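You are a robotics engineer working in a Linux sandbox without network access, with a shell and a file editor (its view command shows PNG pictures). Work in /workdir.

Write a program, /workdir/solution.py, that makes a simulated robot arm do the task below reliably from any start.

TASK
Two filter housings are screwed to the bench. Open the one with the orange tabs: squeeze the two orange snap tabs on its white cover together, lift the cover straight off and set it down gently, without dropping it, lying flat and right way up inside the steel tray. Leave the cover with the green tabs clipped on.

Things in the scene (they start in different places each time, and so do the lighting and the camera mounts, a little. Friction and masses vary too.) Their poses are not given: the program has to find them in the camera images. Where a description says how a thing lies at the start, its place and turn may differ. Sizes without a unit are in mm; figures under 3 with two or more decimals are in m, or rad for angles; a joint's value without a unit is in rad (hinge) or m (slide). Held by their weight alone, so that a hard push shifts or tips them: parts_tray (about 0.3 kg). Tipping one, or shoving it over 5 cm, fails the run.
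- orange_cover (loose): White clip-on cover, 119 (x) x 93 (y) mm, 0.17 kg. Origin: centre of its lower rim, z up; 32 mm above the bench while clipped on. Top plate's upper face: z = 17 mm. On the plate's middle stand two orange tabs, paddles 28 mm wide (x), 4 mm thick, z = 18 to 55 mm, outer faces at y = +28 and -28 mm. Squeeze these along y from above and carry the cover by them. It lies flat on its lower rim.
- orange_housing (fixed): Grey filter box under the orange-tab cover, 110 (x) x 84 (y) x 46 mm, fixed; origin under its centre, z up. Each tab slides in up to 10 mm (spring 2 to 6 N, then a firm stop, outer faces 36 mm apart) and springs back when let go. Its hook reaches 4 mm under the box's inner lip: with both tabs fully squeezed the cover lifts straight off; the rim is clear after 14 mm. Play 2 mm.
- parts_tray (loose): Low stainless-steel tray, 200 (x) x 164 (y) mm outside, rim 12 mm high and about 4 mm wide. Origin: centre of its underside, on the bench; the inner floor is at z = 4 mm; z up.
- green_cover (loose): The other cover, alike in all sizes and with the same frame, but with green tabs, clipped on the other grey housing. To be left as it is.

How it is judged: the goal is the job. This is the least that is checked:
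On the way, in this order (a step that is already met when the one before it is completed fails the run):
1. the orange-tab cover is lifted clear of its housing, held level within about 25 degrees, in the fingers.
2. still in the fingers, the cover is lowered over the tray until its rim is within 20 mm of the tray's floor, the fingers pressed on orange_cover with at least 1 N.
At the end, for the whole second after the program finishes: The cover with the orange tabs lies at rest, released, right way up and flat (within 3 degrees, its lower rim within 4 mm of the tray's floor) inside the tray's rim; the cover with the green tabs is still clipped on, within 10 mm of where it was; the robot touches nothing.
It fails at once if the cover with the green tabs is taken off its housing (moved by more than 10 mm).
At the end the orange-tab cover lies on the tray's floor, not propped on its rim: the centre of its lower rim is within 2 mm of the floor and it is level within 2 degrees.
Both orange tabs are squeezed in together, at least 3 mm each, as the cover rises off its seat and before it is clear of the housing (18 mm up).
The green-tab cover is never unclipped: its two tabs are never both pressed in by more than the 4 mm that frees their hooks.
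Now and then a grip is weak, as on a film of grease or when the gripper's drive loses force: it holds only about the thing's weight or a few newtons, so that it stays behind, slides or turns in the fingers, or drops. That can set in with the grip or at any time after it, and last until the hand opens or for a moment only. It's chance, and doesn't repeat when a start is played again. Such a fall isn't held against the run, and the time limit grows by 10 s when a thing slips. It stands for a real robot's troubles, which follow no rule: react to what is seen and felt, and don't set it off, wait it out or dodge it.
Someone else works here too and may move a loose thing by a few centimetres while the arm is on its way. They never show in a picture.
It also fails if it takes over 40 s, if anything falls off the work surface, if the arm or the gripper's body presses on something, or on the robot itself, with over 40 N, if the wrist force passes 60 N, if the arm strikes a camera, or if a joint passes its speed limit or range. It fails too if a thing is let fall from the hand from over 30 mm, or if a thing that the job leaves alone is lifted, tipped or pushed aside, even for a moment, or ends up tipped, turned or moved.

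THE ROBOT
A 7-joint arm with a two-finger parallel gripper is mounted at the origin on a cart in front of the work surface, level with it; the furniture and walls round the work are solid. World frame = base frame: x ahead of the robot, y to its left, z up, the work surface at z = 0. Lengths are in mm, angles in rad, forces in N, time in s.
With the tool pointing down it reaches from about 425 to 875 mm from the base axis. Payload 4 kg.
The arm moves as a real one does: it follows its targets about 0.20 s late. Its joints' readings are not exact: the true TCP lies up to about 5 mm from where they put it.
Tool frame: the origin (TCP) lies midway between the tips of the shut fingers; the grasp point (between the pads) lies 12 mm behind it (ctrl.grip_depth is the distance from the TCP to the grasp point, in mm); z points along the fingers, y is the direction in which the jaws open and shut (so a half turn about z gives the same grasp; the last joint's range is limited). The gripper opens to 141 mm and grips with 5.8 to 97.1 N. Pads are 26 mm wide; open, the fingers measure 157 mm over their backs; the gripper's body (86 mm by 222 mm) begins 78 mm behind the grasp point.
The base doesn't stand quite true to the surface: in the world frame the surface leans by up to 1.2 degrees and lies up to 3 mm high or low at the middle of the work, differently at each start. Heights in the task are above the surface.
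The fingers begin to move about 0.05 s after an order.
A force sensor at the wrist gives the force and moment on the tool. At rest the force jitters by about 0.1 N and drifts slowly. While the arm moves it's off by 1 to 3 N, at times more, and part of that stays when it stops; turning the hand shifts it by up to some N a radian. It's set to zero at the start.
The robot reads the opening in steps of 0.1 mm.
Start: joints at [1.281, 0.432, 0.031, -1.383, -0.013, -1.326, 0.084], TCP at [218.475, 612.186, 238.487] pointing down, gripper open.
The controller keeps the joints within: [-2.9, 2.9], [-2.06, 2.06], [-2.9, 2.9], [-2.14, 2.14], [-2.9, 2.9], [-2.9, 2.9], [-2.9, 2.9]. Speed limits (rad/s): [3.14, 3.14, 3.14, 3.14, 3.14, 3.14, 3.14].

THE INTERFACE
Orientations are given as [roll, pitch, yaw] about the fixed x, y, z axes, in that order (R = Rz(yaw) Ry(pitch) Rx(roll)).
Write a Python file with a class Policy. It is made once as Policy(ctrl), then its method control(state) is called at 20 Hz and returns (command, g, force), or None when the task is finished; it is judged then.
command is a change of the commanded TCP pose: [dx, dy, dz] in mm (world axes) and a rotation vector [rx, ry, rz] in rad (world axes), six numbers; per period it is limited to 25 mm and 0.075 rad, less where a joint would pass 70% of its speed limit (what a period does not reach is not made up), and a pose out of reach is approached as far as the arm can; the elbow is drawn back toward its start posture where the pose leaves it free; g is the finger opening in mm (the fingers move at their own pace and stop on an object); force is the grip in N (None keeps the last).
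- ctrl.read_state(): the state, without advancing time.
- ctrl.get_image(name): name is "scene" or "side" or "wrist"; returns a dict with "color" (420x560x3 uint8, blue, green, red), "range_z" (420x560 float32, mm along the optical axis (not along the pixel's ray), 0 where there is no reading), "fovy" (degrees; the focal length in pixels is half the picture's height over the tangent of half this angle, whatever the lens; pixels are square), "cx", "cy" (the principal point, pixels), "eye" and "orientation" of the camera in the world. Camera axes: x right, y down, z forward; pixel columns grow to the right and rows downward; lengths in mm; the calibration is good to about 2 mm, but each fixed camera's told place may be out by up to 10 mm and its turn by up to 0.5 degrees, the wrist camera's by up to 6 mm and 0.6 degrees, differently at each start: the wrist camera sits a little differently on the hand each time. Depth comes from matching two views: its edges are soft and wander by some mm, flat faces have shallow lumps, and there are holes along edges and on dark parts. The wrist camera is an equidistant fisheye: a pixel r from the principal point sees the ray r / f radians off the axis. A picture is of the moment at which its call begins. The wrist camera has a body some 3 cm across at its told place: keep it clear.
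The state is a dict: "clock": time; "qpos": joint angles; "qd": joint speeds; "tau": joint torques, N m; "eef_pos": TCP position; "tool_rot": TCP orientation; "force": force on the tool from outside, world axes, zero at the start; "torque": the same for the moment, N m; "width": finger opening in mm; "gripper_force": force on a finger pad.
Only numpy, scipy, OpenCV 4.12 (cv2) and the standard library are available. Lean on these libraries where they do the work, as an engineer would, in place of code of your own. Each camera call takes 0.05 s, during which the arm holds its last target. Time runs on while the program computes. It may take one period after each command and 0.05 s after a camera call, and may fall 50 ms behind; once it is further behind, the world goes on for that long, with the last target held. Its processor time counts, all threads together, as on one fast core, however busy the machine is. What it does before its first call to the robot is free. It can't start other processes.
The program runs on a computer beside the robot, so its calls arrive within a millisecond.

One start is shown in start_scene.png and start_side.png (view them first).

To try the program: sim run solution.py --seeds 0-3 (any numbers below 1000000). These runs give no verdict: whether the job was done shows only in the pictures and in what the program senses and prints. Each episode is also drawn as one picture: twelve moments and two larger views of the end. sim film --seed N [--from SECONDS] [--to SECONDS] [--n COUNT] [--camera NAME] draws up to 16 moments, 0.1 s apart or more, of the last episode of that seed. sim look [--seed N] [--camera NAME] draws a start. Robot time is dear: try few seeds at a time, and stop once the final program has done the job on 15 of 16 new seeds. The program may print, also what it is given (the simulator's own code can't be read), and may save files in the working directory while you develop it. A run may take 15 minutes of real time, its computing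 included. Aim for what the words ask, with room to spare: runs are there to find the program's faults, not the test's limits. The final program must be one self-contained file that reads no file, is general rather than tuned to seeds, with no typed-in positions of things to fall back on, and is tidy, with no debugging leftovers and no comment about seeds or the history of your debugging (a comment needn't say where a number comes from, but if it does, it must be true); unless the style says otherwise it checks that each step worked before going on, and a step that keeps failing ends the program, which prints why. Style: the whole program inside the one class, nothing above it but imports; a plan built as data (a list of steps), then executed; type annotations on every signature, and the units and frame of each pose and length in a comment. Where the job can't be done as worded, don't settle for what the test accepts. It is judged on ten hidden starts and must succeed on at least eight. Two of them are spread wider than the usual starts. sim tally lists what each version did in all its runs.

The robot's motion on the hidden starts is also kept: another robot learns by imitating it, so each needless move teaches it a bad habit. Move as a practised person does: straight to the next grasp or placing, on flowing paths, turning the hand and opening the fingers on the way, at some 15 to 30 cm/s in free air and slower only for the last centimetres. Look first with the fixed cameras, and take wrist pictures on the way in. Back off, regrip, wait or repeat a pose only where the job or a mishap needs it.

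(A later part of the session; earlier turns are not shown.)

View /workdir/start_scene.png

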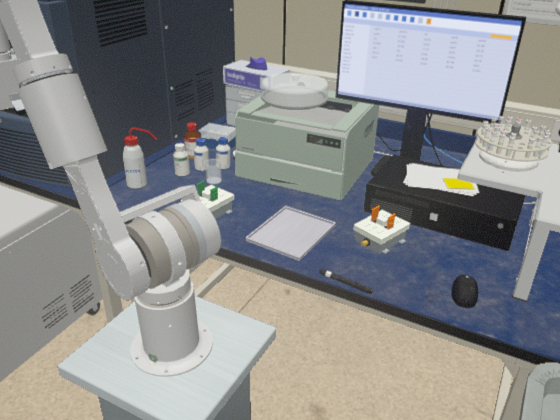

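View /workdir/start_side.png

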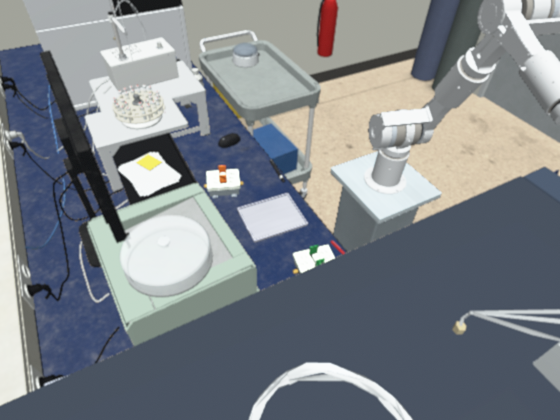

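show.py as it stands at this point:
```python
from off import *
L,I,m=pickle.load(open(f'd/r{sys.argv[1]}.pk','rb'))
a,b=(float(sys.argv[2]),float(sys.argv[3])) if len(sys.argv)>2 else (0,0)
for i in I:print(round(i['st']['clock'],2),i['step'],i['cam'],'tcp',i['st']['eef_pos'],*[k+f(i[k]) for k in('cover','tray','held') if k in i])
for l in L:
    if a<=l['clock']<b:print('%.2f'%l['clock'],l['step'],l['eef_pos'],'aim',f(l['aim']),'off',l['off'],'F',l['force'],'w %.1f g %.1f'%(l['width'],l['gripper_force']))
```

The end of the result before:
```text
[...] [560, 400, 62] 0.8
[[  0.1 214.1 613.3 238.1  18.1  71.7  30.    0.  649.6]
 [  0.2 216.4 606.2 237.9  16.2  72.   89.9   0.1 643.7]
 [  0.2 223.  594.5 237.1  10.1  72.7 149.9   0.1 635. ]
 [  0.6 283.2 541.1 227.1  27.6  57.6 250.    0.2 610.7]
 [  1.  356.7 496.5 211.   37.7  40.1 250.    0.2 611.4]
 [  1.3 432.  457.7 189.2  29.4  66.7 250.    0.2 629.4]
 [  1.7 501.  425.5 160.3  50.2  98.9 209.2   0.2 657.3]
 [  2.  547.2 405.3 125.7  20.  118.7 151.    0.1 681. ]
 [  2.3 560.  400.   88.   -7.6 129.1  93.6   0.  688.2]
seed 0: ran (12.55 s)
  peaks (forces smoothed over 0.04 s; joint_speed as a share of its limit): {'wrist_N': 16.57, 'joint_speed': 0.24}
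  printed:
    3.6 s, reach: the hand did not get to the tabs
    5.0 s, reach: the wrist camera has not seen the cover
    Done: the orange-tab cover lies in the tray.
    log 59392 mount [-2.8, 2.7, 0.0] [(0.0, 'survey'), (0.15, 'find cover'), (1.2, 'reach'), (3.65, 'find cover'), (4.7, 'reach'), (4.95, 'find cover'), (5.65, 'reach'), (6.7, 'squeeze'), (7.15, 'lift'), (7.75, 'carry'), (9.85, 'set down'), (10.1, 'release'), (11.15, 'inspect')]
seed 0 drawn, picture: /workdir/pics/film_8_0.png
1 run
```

```bash
cd /workdir; python3 show.py 59392 2 12
```

View /workdir/pics/film_8_0.png

```text
0.0 survey scene tcp [213.8 614.8 238.1] coverNone tray[506.1  60.9  12.8   1.    0.4  -3.6]
0.05 survey side tcp [213.8 614.9 238.1] coverNone
0.1 survey wrist tcp [213.7 614.9 238.1]
0.45 find cover wrist tcp [218.  607.  240.1] coverNone
0.8 find cover wrist tcp [244.7 546.5 239.7] coverNone
1.15 find cover wrist tcp [282.8 469.4 240. ] cover[469.1 370.7  37.7   0.6   0.7  -5.3]
1.5 reach wrist tcp [331.6 401.  235.1] cover[469.2 370.8  38.5   0.9   0.7  -6.2]
1.85 reach wrist tcp [401.8 369.4 204.3] cover[470.8 370.3  39.2   1.    0.6  -4.8]
2.2 reach wrist tcp [459.2 364.7 160.5] cover[471.6 369.7  39.3   1.2   0.6  -4.8]
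2.55 reach wrist tcp [476.7 366.3 112.4] cover[469.2 369.1  39.    1.    0.7  -4.8]
4.65 find cover wrist tcp [470.5 370.3 136.5] cover[471.5 369.7  39.1   1.1   0.6  -5.2]
5.6 find cover wrist tcp [473.  368.4 138.3] cover[468.9 369.9  39.3   1.2   0.5  -4.4]
5.95 reach wrist tcp [472.6 368.9 130.1] cover[470.7 369.7  39.4   1.1   0.6  -5.1]
7.7 lift wrist tcp [470.6 365.8  83. ] held[  -7.3    0.2   26.3 -179.7   -9.8   -0.9]
8.05 carry wrist tcp [476.1 348.1 103.9] tray[506.6  68.1   5.3   1.1   0.5  -2.7] held[  -7.3    0.4   26.3 -179.8   -9.8   -0.4]
8.4 carry wrist tcp [485.6 267.6 106.9] tray[505.7  69.5   6.1   1.1   0.4  -2.9] held[  -7.2    0.4   26.3 -179.6   -9.7   -0.8]
8.75 carry wrist tcp [495.6 184.9  98.5] tray[505.   73.1   6.9   1.1   0.5  -4.3] held[  -7.2    0.1   26.3 -179.7   -9.6   -0.8]
9.1 carry wrist tcp [503.7 118.3  86.2] tray[504.6  70.9   7.5   1.1   0.4  -3.1] held[  -7.2    0.4   26.3 -179.7   -9.6   -0.9]
9.45 carry wrist tcp [507.3  77.4  67.5] tray[504.3  69.4   7.7   1.1   0.4  -2.7] held[  -7.2   -0.    26.2 -179.8   -9.7   -0.2]
11.15 inspect wrist tcp [505.9  68.1  93.9] cover[504.4  72.4   8.2   1.1   0.4  -2.8] tray[504.2  69.6   7.9   1.1   0.4  -2.6]
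2.00 reach [429.4 364.5 187.1] aim [ 456.6  369.   152.  -179.5   -4.1    3.8] off [0. 0. 0.] F [ 1.8 -1.9  1.5] w 82.0 g 0.0
2.05 reach [437.1 364.2 181. ] aim [ 461.   368.9  145.1 -179.4   -5.2    2. ] off [0. 0. 0.] F [ 3.2 -1.9  0.6] w 82.0 g 0.0
2.10 reach [445.1 365.  174.5] aim [ 464.7  368.9  138.3 -179.4   -6.3    0.2] off [0. 0. 0.] F [ 1.7 -1.1  1.3] w 82.0 g 0.0
2.15 reach [453.1 365.2 167.5] aim [ 467.6  368.9  131.6 -179.3   -7.3   -1.4] off [0. 0. 0.] F [ 2.5 -0.7 -0.5] w 82.0 g 0.0
2.20 reach [459.2 364.7 160.5] aim [ 471.9  368.8  118.4 -179.1   -8.4   -3.2] off [ 0.4 -0.8  1.3] F [ 1.6 -2.   0.3] w 82.0 g 0.0
2.30 reach [466.4 363.  146.9] aim [ 473.2  368.6  112.5 -179.    -8.8   -4. ] off [ 0.6 -1.5  2.4] F [ 1.2 -1.6 -0.2] w 82.0 g 0.0
2.35 reach [469.9 363.3 141.2] aim [ 473.9  368.6  106.9 -178.9   -9.    -4.4] off [ 0.8 -2.2  3.4] F [ 2.1 -2.   1. ] w 82.0 g 0.0
2.40 reach [473.1 363.9 134.2] aim [ 474.1  368.6  101.6 -178.9   -9.2   -4.6] off [ 1.2 -2.6  4.4] F [ 2.4 -1.9  0.1] w 82.0 g 0.0
2.45 reach [475.  364.4 126.6] aim [ 474.1  368.6   96.8 -178.9   -9.3   -4.7] off [ 1.6 -3.   5.2] F [ 1.9 -1.6 -0.1] w 82.0 g 0.0
2.50 reach [476.2 365.2 119.3] aim [ 474.1  368.7   92.4 -178.9   -9.3   -4.8] off [ 1.9 -3.3  5.8] F [ 1.8 -2.2 -0.2] w 82.0 g 0.0
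2.55 reach [476.7 366.3 112.4] aim [ 472.8  368.5   84.3 -178.9   -9.3   -4.9] off [ 2.1 -3.4  6.2] F [ 2.  -2.1  0. ] w 82.0 g 0.0
2.65 reach [476.3 368.3 100.5] aim [ 472.1  368.4   81.1 -179.    -9.3   -4.9] off [ 2.4 -3.4  6.6] F [ 0.7 -0.5 -0.4] w 82.0 g 0.0
2.70 reach [477.5 367.5  95.9] aim [ 471.7  368.3   78.3 -179.    -9.3   -4.9] off [ 2.8 -3.5  7. ] F [ 2.3 -2.1  0.5] w 82.0 g 0.0
2.75 reach [478.1 366.8  90.8] aim [ 471.6  368.3   75.9 -179.    -9.3   -5. ] off [ 3.4 -3.8  7.2] F [ 2.6 -1.5 -0.2] w 82.0 g 0.0
2.80 reach [477.8 366.2  85.5] aim [ 471.6  368.4   73.8 -179.    -9.3   -5. ] off [ 4.  -4.   7.3] F [ 2.4 -2.2 -0.5] w 82.0 g 0.0
2.85 reach [477.1 366.   80.7] aim [ 471.6  368.4   72.1 -179.    -9.3   -5. ] off [ 4.5 -4.3  7.1] F [ 2.1 -2.7  0.3] w 82.0 g 0.0
2.90 reach [476.4 366.1  76.6] aim [ 471.5  368.4   70.8 -179.    -9.3   -5. ] off [ 4.9 -4.5  6.8] F [ 2.3 -2.5  0.2] w 82.0 g 0.0
2.95 reach [475.5 366.6  73.2] aim [ 471.5  368.4   69.9 -179.    -9.3   -5. ] off [ 5.3 -4.7  6.5] F [ 2.3 -2.1  0.2] w 82.0 g 0.0
3.00 reach [474.5 367.3  70.4] aim [ 471.5  368.4   69.3 -179.    -9.3   -5. ] off [ 5.5 -4.7  6.1] F [ 1.7 -2.8  0.2] w 82.0 g 0.0
3.05 reach [473.4 368.3  68.3] aim [ 471.5  368.4   68.8 -179.    -9.3   -5. ] off [ 5.6 -4.7  5.7] F [ 2.  -2.4  0.3] w 82.0 g 0.0
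3.10 reach [472.3 369.3  66.6] aim [ 471.5  368.4   68.6 -179.    -9.3   -5. ] off [ 5.7 -4.5  5.2] F [ 2.3 -1.7  0.2] w 82.0 g 0.0
3.15 reach [471.1 370.4  65.5] aim [ 471.5  368.4   68.6 -179.    -9.3   -5. ] off [ 5.7 -4.5  5.2] F [ 2.1 -2.2 -0.2] w 82.0 g 0.0
3.20 reach [470.  371.7  64.8] aim [ 471.5  368.4   68.6 -179.    -9.3   -5. ] off [ 5.7 -4.5  5.2] F [ 1.8 -2.4  0.2] w 82.0 g 0.0
3.25 reach [468.7 373.   64.2] aim [ 471.5  368.4   68.6 -179.    -9.3   -5. ] off [ 5.7 -4.5  5.2] F [ 2.1 -2.3  0.8] w 82.0 g 0.0
3.30 reach [468.2 373.6  63.6] aim [ 471.5  368.4   68.6 -179.    -9.3   -5. ] off [ 5.7 -4.5  5.2] F [ 1.5 -1.2  0.1] w 82.0 g 0.0
3.35 reach [468.6 372.7  63.2] aim [ 471.5  368.4   68.6 -179.    -9.3   -5. ] off [ 5.7 -4.5  5.2] F [ 1.8 -2.6  0.7] w 82.0 g 0.0
3.40 reach [469.  371.9  62.7] aim [ 471.5  368.4   68.6 -179.    -9.3   -5. ] off [ 5.7 -4.5  5.2] F [ 1.8 -2.3  0.4] w 82.0 g 0.0
3.45 reach [469.2 371.4  62.3] aim [ 471.5  368.4   68.6 -179.    -9.3   -5. ] off [ 5.7 -4.5  5.2] F [ 1.7 -2.1  0.5] w 82.0 g 0.0
3.50 reach [469.4 370.9  61.9] aim [ 471.5  368.4   68.6 -179.    -9.3   -5. ] off [ 5.7 -4.5  5.2] F [ 1.9 -1.8  0.2] w 82.0 g 0.0
3.55 reach [469.5 370.5  61.6] aim [ 471.5  368.4   68.6 -179.    -9.3   -5. ] off [ 5.7 -4.5  5.2] F [ 1.8 -2.1 -0. ] w 82.0 g 0.0
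3.60 reach [469.7 370.3  61.8] aim [ 471.5  368.4   68.6 -179.    -9.3   -5. ] off [ 5.7 -4.5  5.2] F [ 1.5 -1.9  0. ] w 82.0 g 0.0
3.65 find cover [470.  370.1  62. ] aim [ 471.5  368.4   70.1 -179.    -9.3   -5. ] off [ 5.7 -4.5  5.2] F [ 1.7 -2.   0.2] w 82.0 g 0.0
3.70 find cover [470.2 370.1  62.4] aim [ 471.5  368.4   73.1 -179.    -9.3   -5. ] off [ 5.7 -4.5  5.2] F [ 1.8 -2.   0.3] w 82.0 g 0.0
3.75 find cover [470.4 370.1  62.8] aim [ 471.5  368.4   77.6 -179.    -9.3   -5. ] off [ 5.7 -4.5  5.2] F [ 1.7 -2.  -0.2] w 82.0 g 0.0
3.80 find cover [470.7 370.4  63.7] aim [ 471.5  368.4   83.6 -179.    -9.3   -5. ] off [ 5.7 -4.5  5.2] F [ 1.9 -2.2 -0. ] w 82.0 g 0.0
3.85 find cover [470.8 370.3  65.2] aim [ 471.5  368.4   91.1 -179.    -9.3   -5. ] off [ 5.7 -4.5  5.2] F [ 2.5 -1.6  0.1] w 82.0 g 0.0
3.90 find cover [469.9 369.4  67.2] aim [ 471.5  368.4   98.6 -179.    -9.3   -5. ] off [ 5.7 -4.5  5.2] F [ 2.1 -2.1 -0.7] w 82.0 g 0.0
3.95 find cover [468.9 368.3  70.5] aim [ 471.5  368.4  106.1 -179.    -9.3   -5. ] off [ 5.7 -4.5  5.2] F [ 1.4 -2.2 -1.1] w 82.0 g 0.0
4.00 find cover [468.9 368.2  75.5] aim [ 471.5  368.4  113.5 -179.    -9.3   -5. ] off [ 5.7 -4.5  5.2] F [ 1.1 -1.9 -0.7] w 82.0 g 0.0
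4.05 find cover [469.3 368.7  81.9] aim [ 471.5  368.4  120.1 -179.    -9.3   -5. ] off [ 5.7 -4.5  5.2] F [ 2.  -2.1 -0. ] w 82.0 g 0.0
4.10 find cover [469.7 369.2  89. ] aim [ 471.5  368.4  126.  -179.    -9.3   -5. ] off [ 5.7 -4.5  5.2] F [ 2.1 -2.4  0.1] w 82.0 g 0.0
4.15 find cover [470.1 369.7  96.2] aim [ 471.5  368.4  131.  -179.    -9.3   -5. ] off [ 5.7 -4.5  5.2] F [ 2.1 -2.5  0.1] w 82.0 g 0.0
4.20 find cover [470.4 370.  103.3] aim [ 471.5  368.4  135.2 -179.    -9.3   -5. ] off [ 5.7 -4.5  5.2] F [ 2.4 -2.5  1. ] w 82.0 g 0.0
4.25 find cover [470.5 370.3 109.9] aim [ 471.5  368.4  138.6 -179.    -9.3   -5. ] off [ 5.7 -4.5  5.2] F [ 2.  -2.6  1. ] w 82.0 g 0.0
4.30 find cover [470.6 370.4 116. ] aim [ 471.5  368.4  141.1 -179.    -9.3   -5. ] off [ 5.7 -4.5  5.2] F [ 2.1 -2.2  0.9] w 82.0 g 0.0
4.35 find cover [470.7 370.5 121.4] aim [ 471.5  368.4  142.7 -179.    -9.3   -5. ] off [ 5.7 -4.5  5.2] F [ 1.9 -2.4  0.2] w 82.0 g 0.0
4.40 find cover [470.7 370.5 126. ] aim [ 471.5  368.4  142.8 -179.    -9.3   -5. ] off [ 5.7 -4.5  5.2] F [ 1.4 -1.8  0.7] w 82.0 g 0.0
4.45 find cover [470.6 370.5 129.8] aim [ 471.5  368.4  142.8 -179.    -9.3   -5. ] off [ 5.7 -4.5  5.2] F [ 2.1 -1.7  0.4] w 82.0 g 0.0
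4.50 find cover [470.7 370.5 132.7] aim [ 471.5  368.4  142.8 -179.    -9.3   -5. ] off [ 5.7 -4.5  5.2] F [ 2.  -2.   0.7] w 82.0 g 0.0
4.55 find cover [470.6 370.4 134.7] aim [ 471.5  368.4  142.8 -179.    -9.3   -5. ] off [ 5.7 -4.5  5.2] F [ 2.2 -1.7  0.6] w 82.0 g 0.0
4.60 find cover [470.5 370.4 135.9] aim [ 471.5  368.4  142.8 -179.    -9.3   -5. ] off [ 5.7 -4.5  5.2] F [ 2.  -1.9  0.5] w 82.0 g 0.0
4.65 reach [470.5 370.3 136.5] aim [ 472.2  368.3  136.8 -179.    -9.3   -5.1] off [ 5.5 -4.3  4.3] F [ 1.9 -2.   0.3] w 82.0 g 0.0
4.75 reach [470.4 370.2 137.2] aim [ 472.6  368.2  132.3 -179.    -9.4   -5.1] off [ 5.3 -4.   3.6] F [ 1.7 -2.3  0.5] w 82.0 g 0.0
4.80 reach [470.6 370.3 137.2] aim [ 473.1  368.2  126.3 -178.9   -9.4   -5.2] off [ 5.2 -3.8  3.1] F [ 2.1 -1.8  0.4] w 82.0 g 0.0
4.85 reach [471.  370.5 137. ] aim [ 473.5  368.1  119.8 -178.9   -9.4   -5.3] off [ 5.2 -3.6  2.9] F [ 0.9 -3.1 -0.2] w 82.0 g 0.0
4.90 reach [472.6 371.6 136.8] aim [ 473.8  368.1  113.6 -178.9   -9.4   -5.3] off [ 5.3 -3.2  3.1] F [ 2.2 -1.9  2.1] w 82.0 g 0.0
4.95 find cover [473.7 371.9 134.1] aim [ 473.8  368.1  115.1 -178.9   -9.4   -5.3] off [ 5.3 -3.2  3.1] F [ 2.5 -1.6  1.6] w 82.0 g 0.0
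5.00 find cover [473.8 371.4 129.2] aim [ 473.8  368.1  118.1 -178.9   -9.4   -5.3] off [ 5.3 -3.2  3.1] F [ 2.4 -2.3  0.9] w 82.0 g 0.0
5.05 find cover [473.5 370.5 123.8] aim [ 473.8  368.1  122.6 -178.9   -9.4   -5.3] off [ 5.3 -3.2  3.1] F [ 2.  -2.3 -0.7] w 82.0 g 0.0
5.10 find cover [473.1 369.7 120. ] aim [ 473.8  368.1  128.2 -178.9   -9.4   -5.3] off [ 5.3 -3.2  3.1] F [ 1.2 -2.1 -1.4] w 82.0 g 0.0
5.15 find cover [473.  369.2 118.5] aim [ 473.8  368.1  133.  -178.9   -9.4   -5.3] off [ 5.3 -3.2  3.1] F [ 1.4 -2.3 -1.2] w 82.0 g 0.0
5.20 find cover [473.4 369.2 118.8] aim [ 473.8  368.1  137.  -178.9   -9.4   -5.3] off [ 5.3 -3.2  3.1] F [ 2.1 -2.1  0.9] w 82.0 g 0.0
5.25 find cover [472.7 368.2 118.7] aim [ 473.8  368.1  140.2 -178.9   -9.4   -5.3] off [ 5.3 -3.2  3.1] F [ 2.6 -2.3 -0.9] w 82.0 g 0.0
5.30 find cover [471.3 366.9 120.2] aim [ 473.8  368.1  142.4 -178.9   -9.4   -5.3] off [ 5.3 -3.2  3.1] F [ 1.5 -2.8 -1.2] w 82.0 g 0.0
5.35 find cover [471.6 366.9 123.8] aim [ 473.8  368.1  143.6 -178.9   -9.4   -5.3] off [ 5.3 -3.2  3.1] F [ 1.9 -2.1  0.4] w 82.0 g 0.0
5.40 find cover [472.1 367.4 128. ] aim [ 473.8  368.1  143.6 -178.9   -9.4   -5.3] off [ 5.3 -3.2  3.1] F [ 1.6 -1.6 -0.1] w 82.0 g 0.0
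5.45 find cover [472.5 367.8 131.8] aim [ 473.8  368.1  143.6 -178.9   -9.4   -5.3] off [ 5.3 -3.2  3.1] F [ 1.7 -2.1  0.9] w 82.0 g 0.0
5.50 find cover [472.8 368.2 134.8] aim [ 473.8  368.1  143.6 -178.9   -9.4   -5.3] off [ 5.3 -3.2  3.1] F [ 1.6 -2.3  0.8] w 82.0 g 0.0
5.55 find cover [473.  368.4 136.9] aim [ 473.8  368.1  143.6 -178.9   -9.4   -5.3] off [ 5.3 -3.2  3.1] F [ 2.  -2.   1.2] w 82.0 g 0.0
5.60 reach [473.  368.4 138.3] aim [ 473.   368.1  137.7 -178.9   -8.3   -5.1] off [ 5.2 -3.1  2.4] F [ 1.7 -2.1  0.6] w 82.0 g 0.0
5.70 reach [472.9 368.5 139.7] aim [ 472.4  368.1  133.2 -178.9   -7.5   -5. ] off [ 5.  -3.1  1.9] F [ 1.8 -2.2  0.5] w 82.0 g 0.0
5.75 reach [473.  368.6 139.8] aim [ 471.8  368.2  127.2 -178.8   -6.4   -4.8] off [ 5.  -3.   1.5] F [ 1.7 -2.   0.5] w 82.0 g 0.0
5.80 reach [473.  368.7 139.6] aim [ 471.2  368.2  120.6 -178.8   -5.6   -4.7] off [ 4.9 -3.   1.6] F [ 1.5 -2.2  0.6] w 82.0 g 0.0
5.85 reach [473.2 369.  138.4] aim [ 470.8  368.3  114.4 -178.8   -5.1   -4.6] off [ 5.  -2.9  1.8] F [ 2.  -2.1  1.5] w 82.0 g 0.0
5.90 reach [473.  369.1 135. ] aim [ 470.5  368.4  108.6 -178.8   -4.9   -4.5] off [ 5.1 -2.8  2.1] F [ 1.9 -2.8  1.7] w 82.0 g 0.0
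5.95 reach [472.6 368.9 130.1] aim [ 472.6  368.4   98.1 -178.9   -7.2   -4.9] off [ 5.2 -2.8  2.6] F [ 2.8 -2.1  1.3] w 82.0 g 0.0
6.05 reach [471.3 367.5 118.7] aim [ 473.1  368.5   93.6 -178.9   -7.8   -5. ] off [ 5.3 -2.9  3.1] F [ 0.6 -2.4 -0.6] w 82.0 g 0.0
6.10 reach [473.8 367.1 114.5] aim [ 473.1  368.6   89.4 -178.9   -8.3   -5.1] off [ 5.7 -3.1  3.8] F [ 3.  -1.   1.6] w 82.0 g 0.0
6.15 reach [477.  366.3 109.3] aim [ 473.   368.6   85.7 -178.9   -8.6   -5.2] off [ 6.5 -3.3  4.5] F [ 4.8 -3.6  1. ] w 82.0 g 0.0
6.20 reach [475.9 367.  103.2] aim [ 473.   368.7   82.4 -178.9   -8.7   -5.2] off [ 6.8 -3.5  5. ] F [ 2.  -2.8  0.5] w 82.0 g 0.0
6.25 reach [474.5 368.9  97.2] aim [ 473.   368.8   79.4 -178.9   -8.9   -5.2] off [ 6.7 -3.3  5.2] F [ 1.4 -2.3  0. ] w 82.0 g 0.0
6.30 reach [473.  370.8  92.1] aim [ 473.   368.8   76.9 -178.9   -9.    -5.2] off [ 6.6 -2.9  5.4] F [ 1.4 -2.9  0.2] w 82.0 g 0.0
6.35 reach [471.2 373.   87.3] aim [ 473.   368.9   74.7 -178.9   -9.    -5.3] off [ 6.3 -2.3  5.5] F [-0.2 -0.3  0.4] w 82.0 g 0.0
6.40 reach [471.1 373.1  83.1] aim [ 473.   368.9   72.9 -178.9   -9.1   -5.3] off [ 6.1 -1.9  5.6] F [ 1.5 -1.5 -0.3] w 82.0 g 0.0
6.45 reach [471.5 372.   79.4] aim [ 473.   368.9   71.5 -178.9   -9.1   -5.3] off [ 5.9 -1.6  5.5] F [ 1.8 -1.9  0. ] w 82.0 g 0.0
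6.50 reach [471.6 371.   76. ] aim [ 472.9  369.    70.5 -178.9   -9.1   -5.3] off [ 5.8 -1.5  5.4] F [ 1.3 -2.2 -0.1] w 82.0 g 0.0
6.55 reach [471.7 370.1  73.2] aim [ 472.9  369.    69.8 -178.9   -9.1   -5.3] off [ 5.7 -1.4  5.2] F [ 1.3 -2.5 -0.1] w 82.0 g 0.0
6.60 reach [471.8 369.4  70.8] aim [ 472.9  369.    69.3 -178.9   -9.2   -5.3] off [ 5.6 -1.4  4.9] F [ 1.7 -2.3  0. ] w 82.0 g 0.0
6.65 reach [471.9 368.9  69. ] aim [ 472.9  369.    69.  -178.9   -9.2   -5.3] off [ 5.5 -1.4  4.6] F [ 2.1 -2.2  0. ] w 82.0 g 0.0
6.70 squeeze [472.  368.5  67.6] aim [ 472.9  369.    69.  -178.9   -9.2   -5.3] off [ 5.5 -1.4  4.6] F [ 2.3 -2.   0.3] w 82.0 g 0.0
6.75 squeeze [472.1 368.1  66.7] aim [ 472.9  369.    69.  -178.9   -9.2   -5.3] off [ 5.5 -1.4  4.6] F [ 1.9 -2.   0.3] w 82.0 g 0.0
6.80 squeeze [472.2 367.9  66.1] aim [ 472.9  369.    69.  -178.9   -9.2   -5.3] off [ 5.5 -1.4  4.6] F [ 1.7 -2.   0.2] w 78.9 g 0.0
6.85 squeeze [472.3 367.7  65.8] aim [ 472.9  369.    69.  -178.9   -9.2   -5.3] off [ 5.5 -1.4  4.6] F [ 2.  -2.   0.4] w 73.3 g 0.0
6.90 squeeze [472.4 367.6  65.6] aim [ 472.9  369.    69.  -178.9   -9.2   -5.3] off [ 5.5 -1.4  4.6] F [ 1.5 -1.9  0.6] w 66.6 g 0.0
6.95 squeeze [472.6 367.3  65.5] aim [ 472.9  369.    69.  -178.9   -9.2   -5.3] off [ 5.5 -1.4  4.6] F [ 1.8 -2.   0.6] w 59.6 g 0.0
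7.00 squeeze [472.8 367.4  65.5] aim [ 472.9  369.    69.  -178.9   -9.2   -5.3] off [ 5.5 -1.4  4.6] F [ 2.1 -1.6  1.8] w 52.7 g 2.9
7.05 squeeze [472.8 367.6  65.5] aim [ 472.9  369.    69.  -178.9   -9.2   -5.3] off [ 5.5 -1.4  4.6] F [ 0.9 -2.5  4.2] w 45.6 g 4.3
7.10 squeeze [472.8 367.8  65.5] aim [ 472.9  369.    69.  -178.9   -9.2   -5.3] off [ 5.5 -1.4  4.6] F [ 0.6 -2.2  6. ] w 38.6 g 5.8
7.15 lift [473.5 368.3  65.9] aim [ 472.9  369.    70.5 -178.9   -9.2   -5.3] off [ 5.5 -1.4  4.6] F [ 3.3 -1.2  4.9] w 33.9 g 30.1
7.20 lift [473.7 368.5  65.8] aim [ 473.   368.9   73.5 -178.9   -9.2   -5.3] off [ 5.5 -1.4  4.6] F [ 1.4 -1.9 10.4] w 34.0 g 30.0
7.25 lift [473.7 368.5  65.8] aim [ 473.   368.9   76.5 -178.9   -9.2   -5.3] off [ 5.5 -1.4  4.6] F [ 0.5 -1.5 13.7] w 34.2 g 30.0
7.30 lift [473.7 368.5  65.8] aim [ 473.   368.8   79.5 -178.9   -9.2   -5.3] off [ 5.5 -1.4  4.6] F [-0.3 -1.8 15.7] w 34.2 g 30.1
7.35 lift [473.7 368.5  65.9] aim [ 473.1  368.7   82.5 -178.9   -9.2   -5.3] off [ 5.5 -1.4  4.6] F [ 2.3 -1.5  6. ] w 34.0 g 30.0
7.40 lift [473.1 368.1  66.1] aim [ 473.1  368.7   85.5 -178.9   -9.2   -5.3] off [ 5.5 -1.4  4.6] F [ 2.8 -0.8 -1.3] w 33.9 g 30.0
7.45 lift [470.6 366.2  66.8] aim [ 473.1  368.6   88.5 -178.9   -9.2   -5.3] off [ 5.5 -1.4  4.6] F [-2.2 -1.4 -5.3] w 33.7 g 29.9
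7.50 lift [470.7 366.3  69.2] aim [ 473.1  368.6   91.5 -178.9   -9.2   -5.3] off [ 5.5 -1.4  4.6] F [ 2.6 -1.7 -2.2] w 33.9 g 30.0
7.55 lift [470.7 366.3  72.4] aim [ 473.2  368.5   94.5 -178.9   -9.2   -5.3] off [ 5.5 -1.4  4.6] F [ 3.  -1.1 -1.9] w 33.9 g 30.0
7.60 lift [470.8 366.2  75.9] aim [ 473.2  368.4   97.5 -178.9   -9.2   -5.3] off [ 5.5 -1.4  4.6] F [ 2.4 -1.1 -2. ] w 33.9 g 30.0
7.65 lift [470.8 366.2  79.5] aim [ 473.2  368.4   99.  -178.9   -9.2   -5.3] off [ 5.5 -1.4  4.6] F [ 2.  -1.4 -1.7] w 33.9 g 30.0
7.70 carry [470.6 365.8  83. ] aim [ 474.4  358.6  104.7 -178.9   -9.2   -5.2] off [ 5.2 -1.9  3.4] F [ 1.6 -1.8 -1.7] w 33.9 g 30.0
7.80 carry [471.4 366.   89.2] aim [ 475.2  351.3  106.2 -178.9   -9.2   -5.2] off [ 5.2 -1.9  3.4] F [ 2.3 -1.5 -0.9] w 33.9 g 30.0
7.85 carry [471.6 365.9  91.7] aim [ 476.3  342.4  107.5 -178.9   -9.2   -5.2] off [ 5.2 -1.9  3.4] F [ 2.  -0.3 -1.8] w 33.9 g 30.0
7.90 carry [472.2 363.7  95. ] aim [ 477.5  332.1  108.5 -178.9   -9.2   -5.1] off [ 5.2 -1.9  3.4] F [ 0.6 -1.2 -1.7] w 33.9 g 30.0
7.95 carry [474.3 360.9  99.1] aim [ 478.8  320.2  109.2 -179.    -9.2   -5.1] off [ 5.2 -1.9  3.4] F [ 2.5 -0.5 -0.2] w 33.9 g 30.0
8.00 carry [475.4 356.1 102.1] aim [ 480.3  307.8  109.7 -179.    -9.2   -5. ] off [ 5.2 -1.9  3.4] F [ 1.4 -0.2 -0.5] w 33.9 g 30.0
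8.05 carry [476.1 348.1 103.9] aim [ 483.1  283.9  109.8 -179.    -9.2   -4.8] off [ 5.2 -1.9  3.4] F [ 1.5  0.2 -1.6] w 33.9 g 30.0
8.15 carry [478.2 326.3 106.1] aim [ 484.6  271.5  109.5 -179.    -9.2   -4.7] off [ 5.2 -1.9  3.4] F [ 0.4 -3.5 -1.1] w 33.9 g 30.0
8.20 carry [480.  316.6 106.7] aim [ 486.1  259.1  108.9 -179.    -9.2   -4.6] off [ 5.2 -1.9  3.4] F [ 2.  -0.8 -1.1] w 33.9 g 30.0
8.25 carry [480.7 306.1 107.1] aim [ 487.6  246.8  108.  -179.    -9.2   -4.5] off [ 5.2 -1.9  3.4] F [ 0.9 -0.8 -1.1] w 33.9 g 30.0
8.30 carry [482.2 293.8 107.3] aim [ 489.1  234.4  107.  -179.    -9.3   -4.4] off [ 5.2 -1.9  3.4] F [ 2.4 -1.8 -1.1] w 33.9 g 30.0
8.35 carry [484.  280.5 107.2] aim [ 490.6  222.   105.7 -179.    -9.3   -4.3] off [ 5.2 -1.9  3.4] F [ 1.2 -3.3 -0.5] w 33.9 g 30.0
8.40 carry [485.6 267.6 106.9] aim [ 493.5  198.4  102.6 -179.    -9.3   -4.1] off [ 5.2 -1.9  3.4] F [ 1.9 -2.5 -0.3] w 33.9 g 30.0
8.50 carry [488.7 242.7 105.5] aim [ 494.8  187.3  101.  -179.    -9.3   -4.1] off [ 5.2 -1.9  3.4] F [ 1.4 -2.5 -1.2] w 33.9 g 30.0
8.55 carry [490.6 231.3 104.7] aim [ 496.1  176.7   99.2 -179.    -9.3   -4. ] off [ 5.2 -1.9  3.4] F [ 2.7 -2.3 -1.3] w 33.9 g 30.0
8.60 carry [491.9 219.9 103.4] aim [ 497.3  166.5   97.4 -179.    -9.3   -3.9] off [ 5.2 -1.9  3.4] F [ 2.4 -2.6 -1.6] w 33.9 g 30.0
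8.65 carry [492.8 208.5 101.9] aim [ 498.5  156.7   95.4 -179.    -9.3   -3.8] off [ 5.2 -1.9  3.4] F [ 1.5 -3.6 -2. ] w 33.9 g 30.0
8.70 carry [494.1 196.8 100.2] aim [ 499.6  147.4   93.4 -179.    -9.3   -3.8] off [ 5.2 -1.9  3.4] F [ 1.8 -2.7 -1. ] w 33.9 g 30.0
8.75 carry [495.6 184.9  98.5] aim [ 501.6  129.9   89.2 -179.    -9.3   -3.9] off [ 5.2 -1.9  3.4] F [ 2.8 -2.  -0.9] w 33.9 g 30.0
8.85 carry [498.3 162.8  95. ] aim [ 502.4  122.1   86.9 -179.    -9.3   -4. ] off [ 5.2 -1.9  3.4] F [ 0.9 -2.  -2.2] w 33.9 g 30.0
8.90 carry [499.8 152.5  93.4] aim [ 503.3  114.7   84.6 -179.    -9.3   -4.1] off [ 5.2 -1.9  3.4] F [ 2.8 -4.2 -1.2] w 33.9 g 30.0
8.95 carry [500.8 143.6  91.4] aim [ 504.   107.8   82.2 -179.1   -9.3   -4.2] off [ 5.2 -1.9  3.4] F [ 0.8 -2.7 -1.8] w 33.9 g 30.0
9.00 carry [501.6 134.8  89.5] aim [ 504.7  101.4   79.7 -179.1   -9.3   -4.2] off [ 5.2 -1.1  3.4] F [ 1.5 -2.8 -0.7] w 33.9 g 30.0
9.05 carry [502.6 126.4  87.8] aim [ 505.4   95.5   77.  -179.1   -9.3   -4.3] off [ 5.2 -0.6  3.5] F [ 1.3 -2.7 -1.2] w 33.9 g 30.0
9.10 carry [503.7 118.3  86.2] aim [ 506.4   84.5   71.3 -179.    -9.3   -3.9] off [ 5.3 -0.4  3.8] F [ 1.3 -2.5 -1. ] w 33.9 g 30.0
9.20 carry [505.5 103.2  82.3] aim [ 506.8   80.1   68.3 -179.    -9.3   -3.8] off [ 5.4 -0.2  4.2] F [ 2.1 -3.4 -1.9] w 33.9 g 30.0
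9.25 carry [506.1  97.3  80.2] aim [ 507.    76.3   65.2 -179.    -9.4   -3.6] off [5.5 0.  4.5] F [ 1.8 -2.1 -0.5] w 33.9 g 30.0
9.30 carry [506.7  92.1  77.4] aim [ 507.3   73.3   61.8 -179.    -9.4   -3.6] off [5.6 0.2 4.9] F [ 2.  -2.3 -1.4] w 33.9 g 30.0
9.35 carry [506.9  87.   74.2] aim [ 507.4   71.3   58.2 -179.    -9.4   -3.5] off [5.6 0.5 5.2] F [ 2.2 -2.1 -1.3] w 33.9 g 30.0
9.40 carry [507.1  82.1  70.9] aim [ 507.5   70.3   54.6 -179.    -9.4   -3.5] off [5.6 0.7 5.4] F [ 1.2 -2.2 -0.6] w 33.9 g 30.0
9.45 carry [507.3  77.4  67.5] aim [ 507.4   69.6   48.1 -179.    -9.4   -3.2] off [5.7 0.6 5.6] F [ 1.8 -1.6 -0.7] w 33.9 g 30.0
9.55 carry [507.8  68.6  59.8] aim [ 507.3   69.2   45.6 -179.    -9.4   -3.2] off [5.7 0.2 5.8] F [ 2.1 -2.2 -2. ] w 33.9 g 30.0
9.60 carry [507.9  65.   56.1] aim [ 507.3   69.    43.6 -179.    -9.4   -3.2] off [ 5.8 -0.6  6. ] F [ 3.2 -5.5  0.1] w 33.9 g 30.0
9.65 carry [507.7  64.3  52. ] aim [ 507.2   68.8   41.9 -179.    -9.4   -3.1] off [ 5.8 -1.2  6. ] F [ 2.3 -3.1 -1.1] w 33.9 g 30.0
9.70 carry [507.2  64.9  47.9] aim [ 507.2   68.7   40.6 -179.    -9.4   -3.1] off [ 5.7 -1.7  5.9] F [ 2.  -2.  -1.7] w 33.9 g 30.0
9.75 carry [506.8  65.4  44.4] aim [ 507.2   68.7   39.6 -179.    -9.4   -3.1] off [ 5.7 -2.   5.7] F [ 1.8 -2.4 -1.6] w 33.9 g 30.0
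9.80 carry [506.6  66.1  41.5] aim [ 507.2   68.7   39.3 -179.    -9.4   -3.1] off [ 5.6 -2.2  5.4] F [ 1.8 -2.  -1.5] w 33.9 g 30.0
9.85 set down [506.3  66.9  39.2] aim [ 507.2   68.7   38.4 -179.    -9.4   -3.1] off [ 5.6 -2.2  5.4] F [ 1.9 -2.  -1.3] w 33.9 g 30.0
9.90 set down [506.2  67.8  37.4] aim [ 507.2   68.7   37.5 -179.    -9.4   -3.1] off [ 5.6 -2.2  5.4] F [ 1.5 -1.9 -1.7] w 33.9 g 30.0
9.95 set down [506.1  68.8  36.2] aim [ 507.2   68.7   36.6 -179.    -9.4   -3.1] off [ 5.6 -2.2  5.4] F [ 1.7 -2.  -1.4] w 33.9 g 30.0
10.00 set down [506.1  70.1  35.1] aim [ 507.2   68.7   35.7 -179.    -9.4   -3.1] off [ 5.6 -2.2  5.4] F [ 1.8 -2.  -0.9] w 33.9 g 30.0
10.05 set down [506.8  70.6  34.9] aim [ 507.2   68.7   39.3 -179.    -9.4   -3.1] off [ 5.6 -2.2  5.4] F [ 0.9 -1.1  7.6] w 34.0 g 30.1
10.10 release [507.5  70.5  34.7] aim [ 507.2   68.7   39.3 -179.    -9.4   -3.1] off [ 5.6 -2.2  5.4] F [-1.3 -2.1 16.9] w 34.2 g 30.1
10.15 release [507.8  70.5  34.7] aim [ 507.2   68.7   39.3 -179.    -9.4   -3.1] off [ 5.6 -2.2  5.4] F [-1.2 -2.1 17.6] w 34.2 g 30.1
10.20 release [507.7  70.5  34.3] aim [ 507.2   68.7   39.3 -179.    -9.4   -3.1] off [ 5.6 -2.2  5.4] F [ 1.4 -1.6  7.5] w 37.4 g 5.5
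10.25 release [507.6  70.6  34.3] aim [ 507.2   68.7   39.3 -179.    -9.4   -3.1] off [ 5.6 -2.2  5.4] F [ 1.  -2.   5.5] w 43.1 g 4.3
10.30 release [507.6  70.6  34.3] aim [ 507.2   68.7   39.3 -179.    -9.4   -3.1] off [ 5.6 -2.2  5.4] F [ 1.8 -2.2  3.6] w 49.7 g 3.0
10.35 release [507.6  70.6  34.3] aim [ 507.2   68.7   39.3 -179.    -9.4   -3.1] off [ 5.6 -2.2  5.4] F [ 2.5 -3.   1. ] w 56.5 g 0.1
10.40 release [507.1  70.6  34. ] aim [ 507.2   68.7   40.8 -179.    -9.4   -3.1] off [ 5.6 -2.2  5.4] F [ 1.6 -1.6 -0. ] w 63.6 g 0.0
10.45 release [507.   70.4  34.1] aim [ 507.2   68.7   43.8 -179.    -9.4   -3.1] off [ 5.6 -2.2  5.4] F [ 2.1 -1.8  0.5] w 70.6 g 0.0
10.50 release [506.6  70.2  34. ] aim [ 507.2   68.7   48.3 -179.    -9.4   -3.1] off [ 5.6 -2.2  5.4] F [ 1.8 -2.   0.6] w 77.4 g 0.0
10.55 release [505.9  70.   33.9] aim [ 507.2   68.7   54.3 -179.    -9.4   -3.1] off [ 5.6 -2.2  5.4] F [ 2.5 -2.   0.6] w 80.4 g 0.0
10.60 release [504.4  69.8  34. ] aim [ 507.2   68.7   61.8 -179.    -9.4   -3.1] off [ 5.6 -2.2  5.4] F [ 2.2 -2.  -0.5] w 81.4 g 0.0
10.65 release [503.   69.3  35.6] aim [ 507.2   68.7   69.8 -179.    -9.4   -3.1] off [ 5.6 -2.2  5.4] F [ 1.8 -2.1 -0.4] w 81.8 g 0.0
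10.70 release [502.5  68.4  39.2] aim [ 507.2   68.7   77.5 -179.    -9.4   -3.1] off [ 5.6 -2.2  5.4] F [ 2.  -2.5 -0.2] w 82.0 g 0.0
10.75 release [503.   68.   44.8] aim [ 507.2   68.7   84.4 -179.    -9.4   -3.1] off [ 5.6 -2.2  5.4] F [ 1.6 -2.8  0.1] w 82.0 g 0.0
10.80 release [504.   67.9  51.5] aim [ 507.2   68.7   90.5 -179.    -9.4   -3.1] off [ 5.6 -2.2  5.4] F [ 1.2 -3.   0.2] w 82.0 g 0.0
10.85 release [504.7  67.9  58.8] aim [ 507.2   68.7   95.8 -179.    -9.4   -3.1] off [ 5.6 -2.2  5.4] F [ 1.7 -2.5 -0.1] w 82.0 g 0.0
10.90 release [505.1  68.   65.8] aim [ 507.2   68.7  100.3 -179.    -9.4   -3.1] off [ 5.6 -2.2  5.4] F [ 2.5 -2.4  0.3] w 82.0 g 0.0
10.95 release [505.3  68.   72.5] aim [ 507.2   68.7  104.  -179.    -9.4   -3.1] off [ 5.6 -2.2  5.4] F [ 2.5 -2.4  0.4] w 82.0 g 0.0
11.00 release [505.4  68.   78.7] aim [ 507.2   68.7  106.8 -179.    -9.4   -3.1] off [ 5.6 -2.2  5.4] F [ 2.1 -2.1  0.2] w 82.0 g 0.0
11.05 release [505.5  68.   84.4] aim [ 507.2   68.7  108.7 -179.    -9.4   -3.1] off [ 5.6 -2.2  5.4] F [ 2.6 -1.8  0.7] w 82.0 g 0.0
11.10 release [505.7  68.   89.5] aim [ 507.2   68.7  109.3 -179.    -9.4   -3.1] off [ 5.6 -2.2  5.4] F [ 1.9 -2.6  0.4] w 82.0 g 0.0
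11.15 inspect [505.9  68.1  93.9] aim [ 507.2   68.7  109.3 -179.    -9.4   -3.1] off [ 5.6 -2.2  5.4] F [ 1.4 -1.9  0.5] w 82.0 g 0.0
11.25 inspect [506.1  68.2  99.8] aim [ 507.2   68.7  109.3 -179.    -9.4   -3.1] off [ 5.6 -2.2  5.4] F [ 1.9 -1.9  0.9] w 82.0 g 0.0
```

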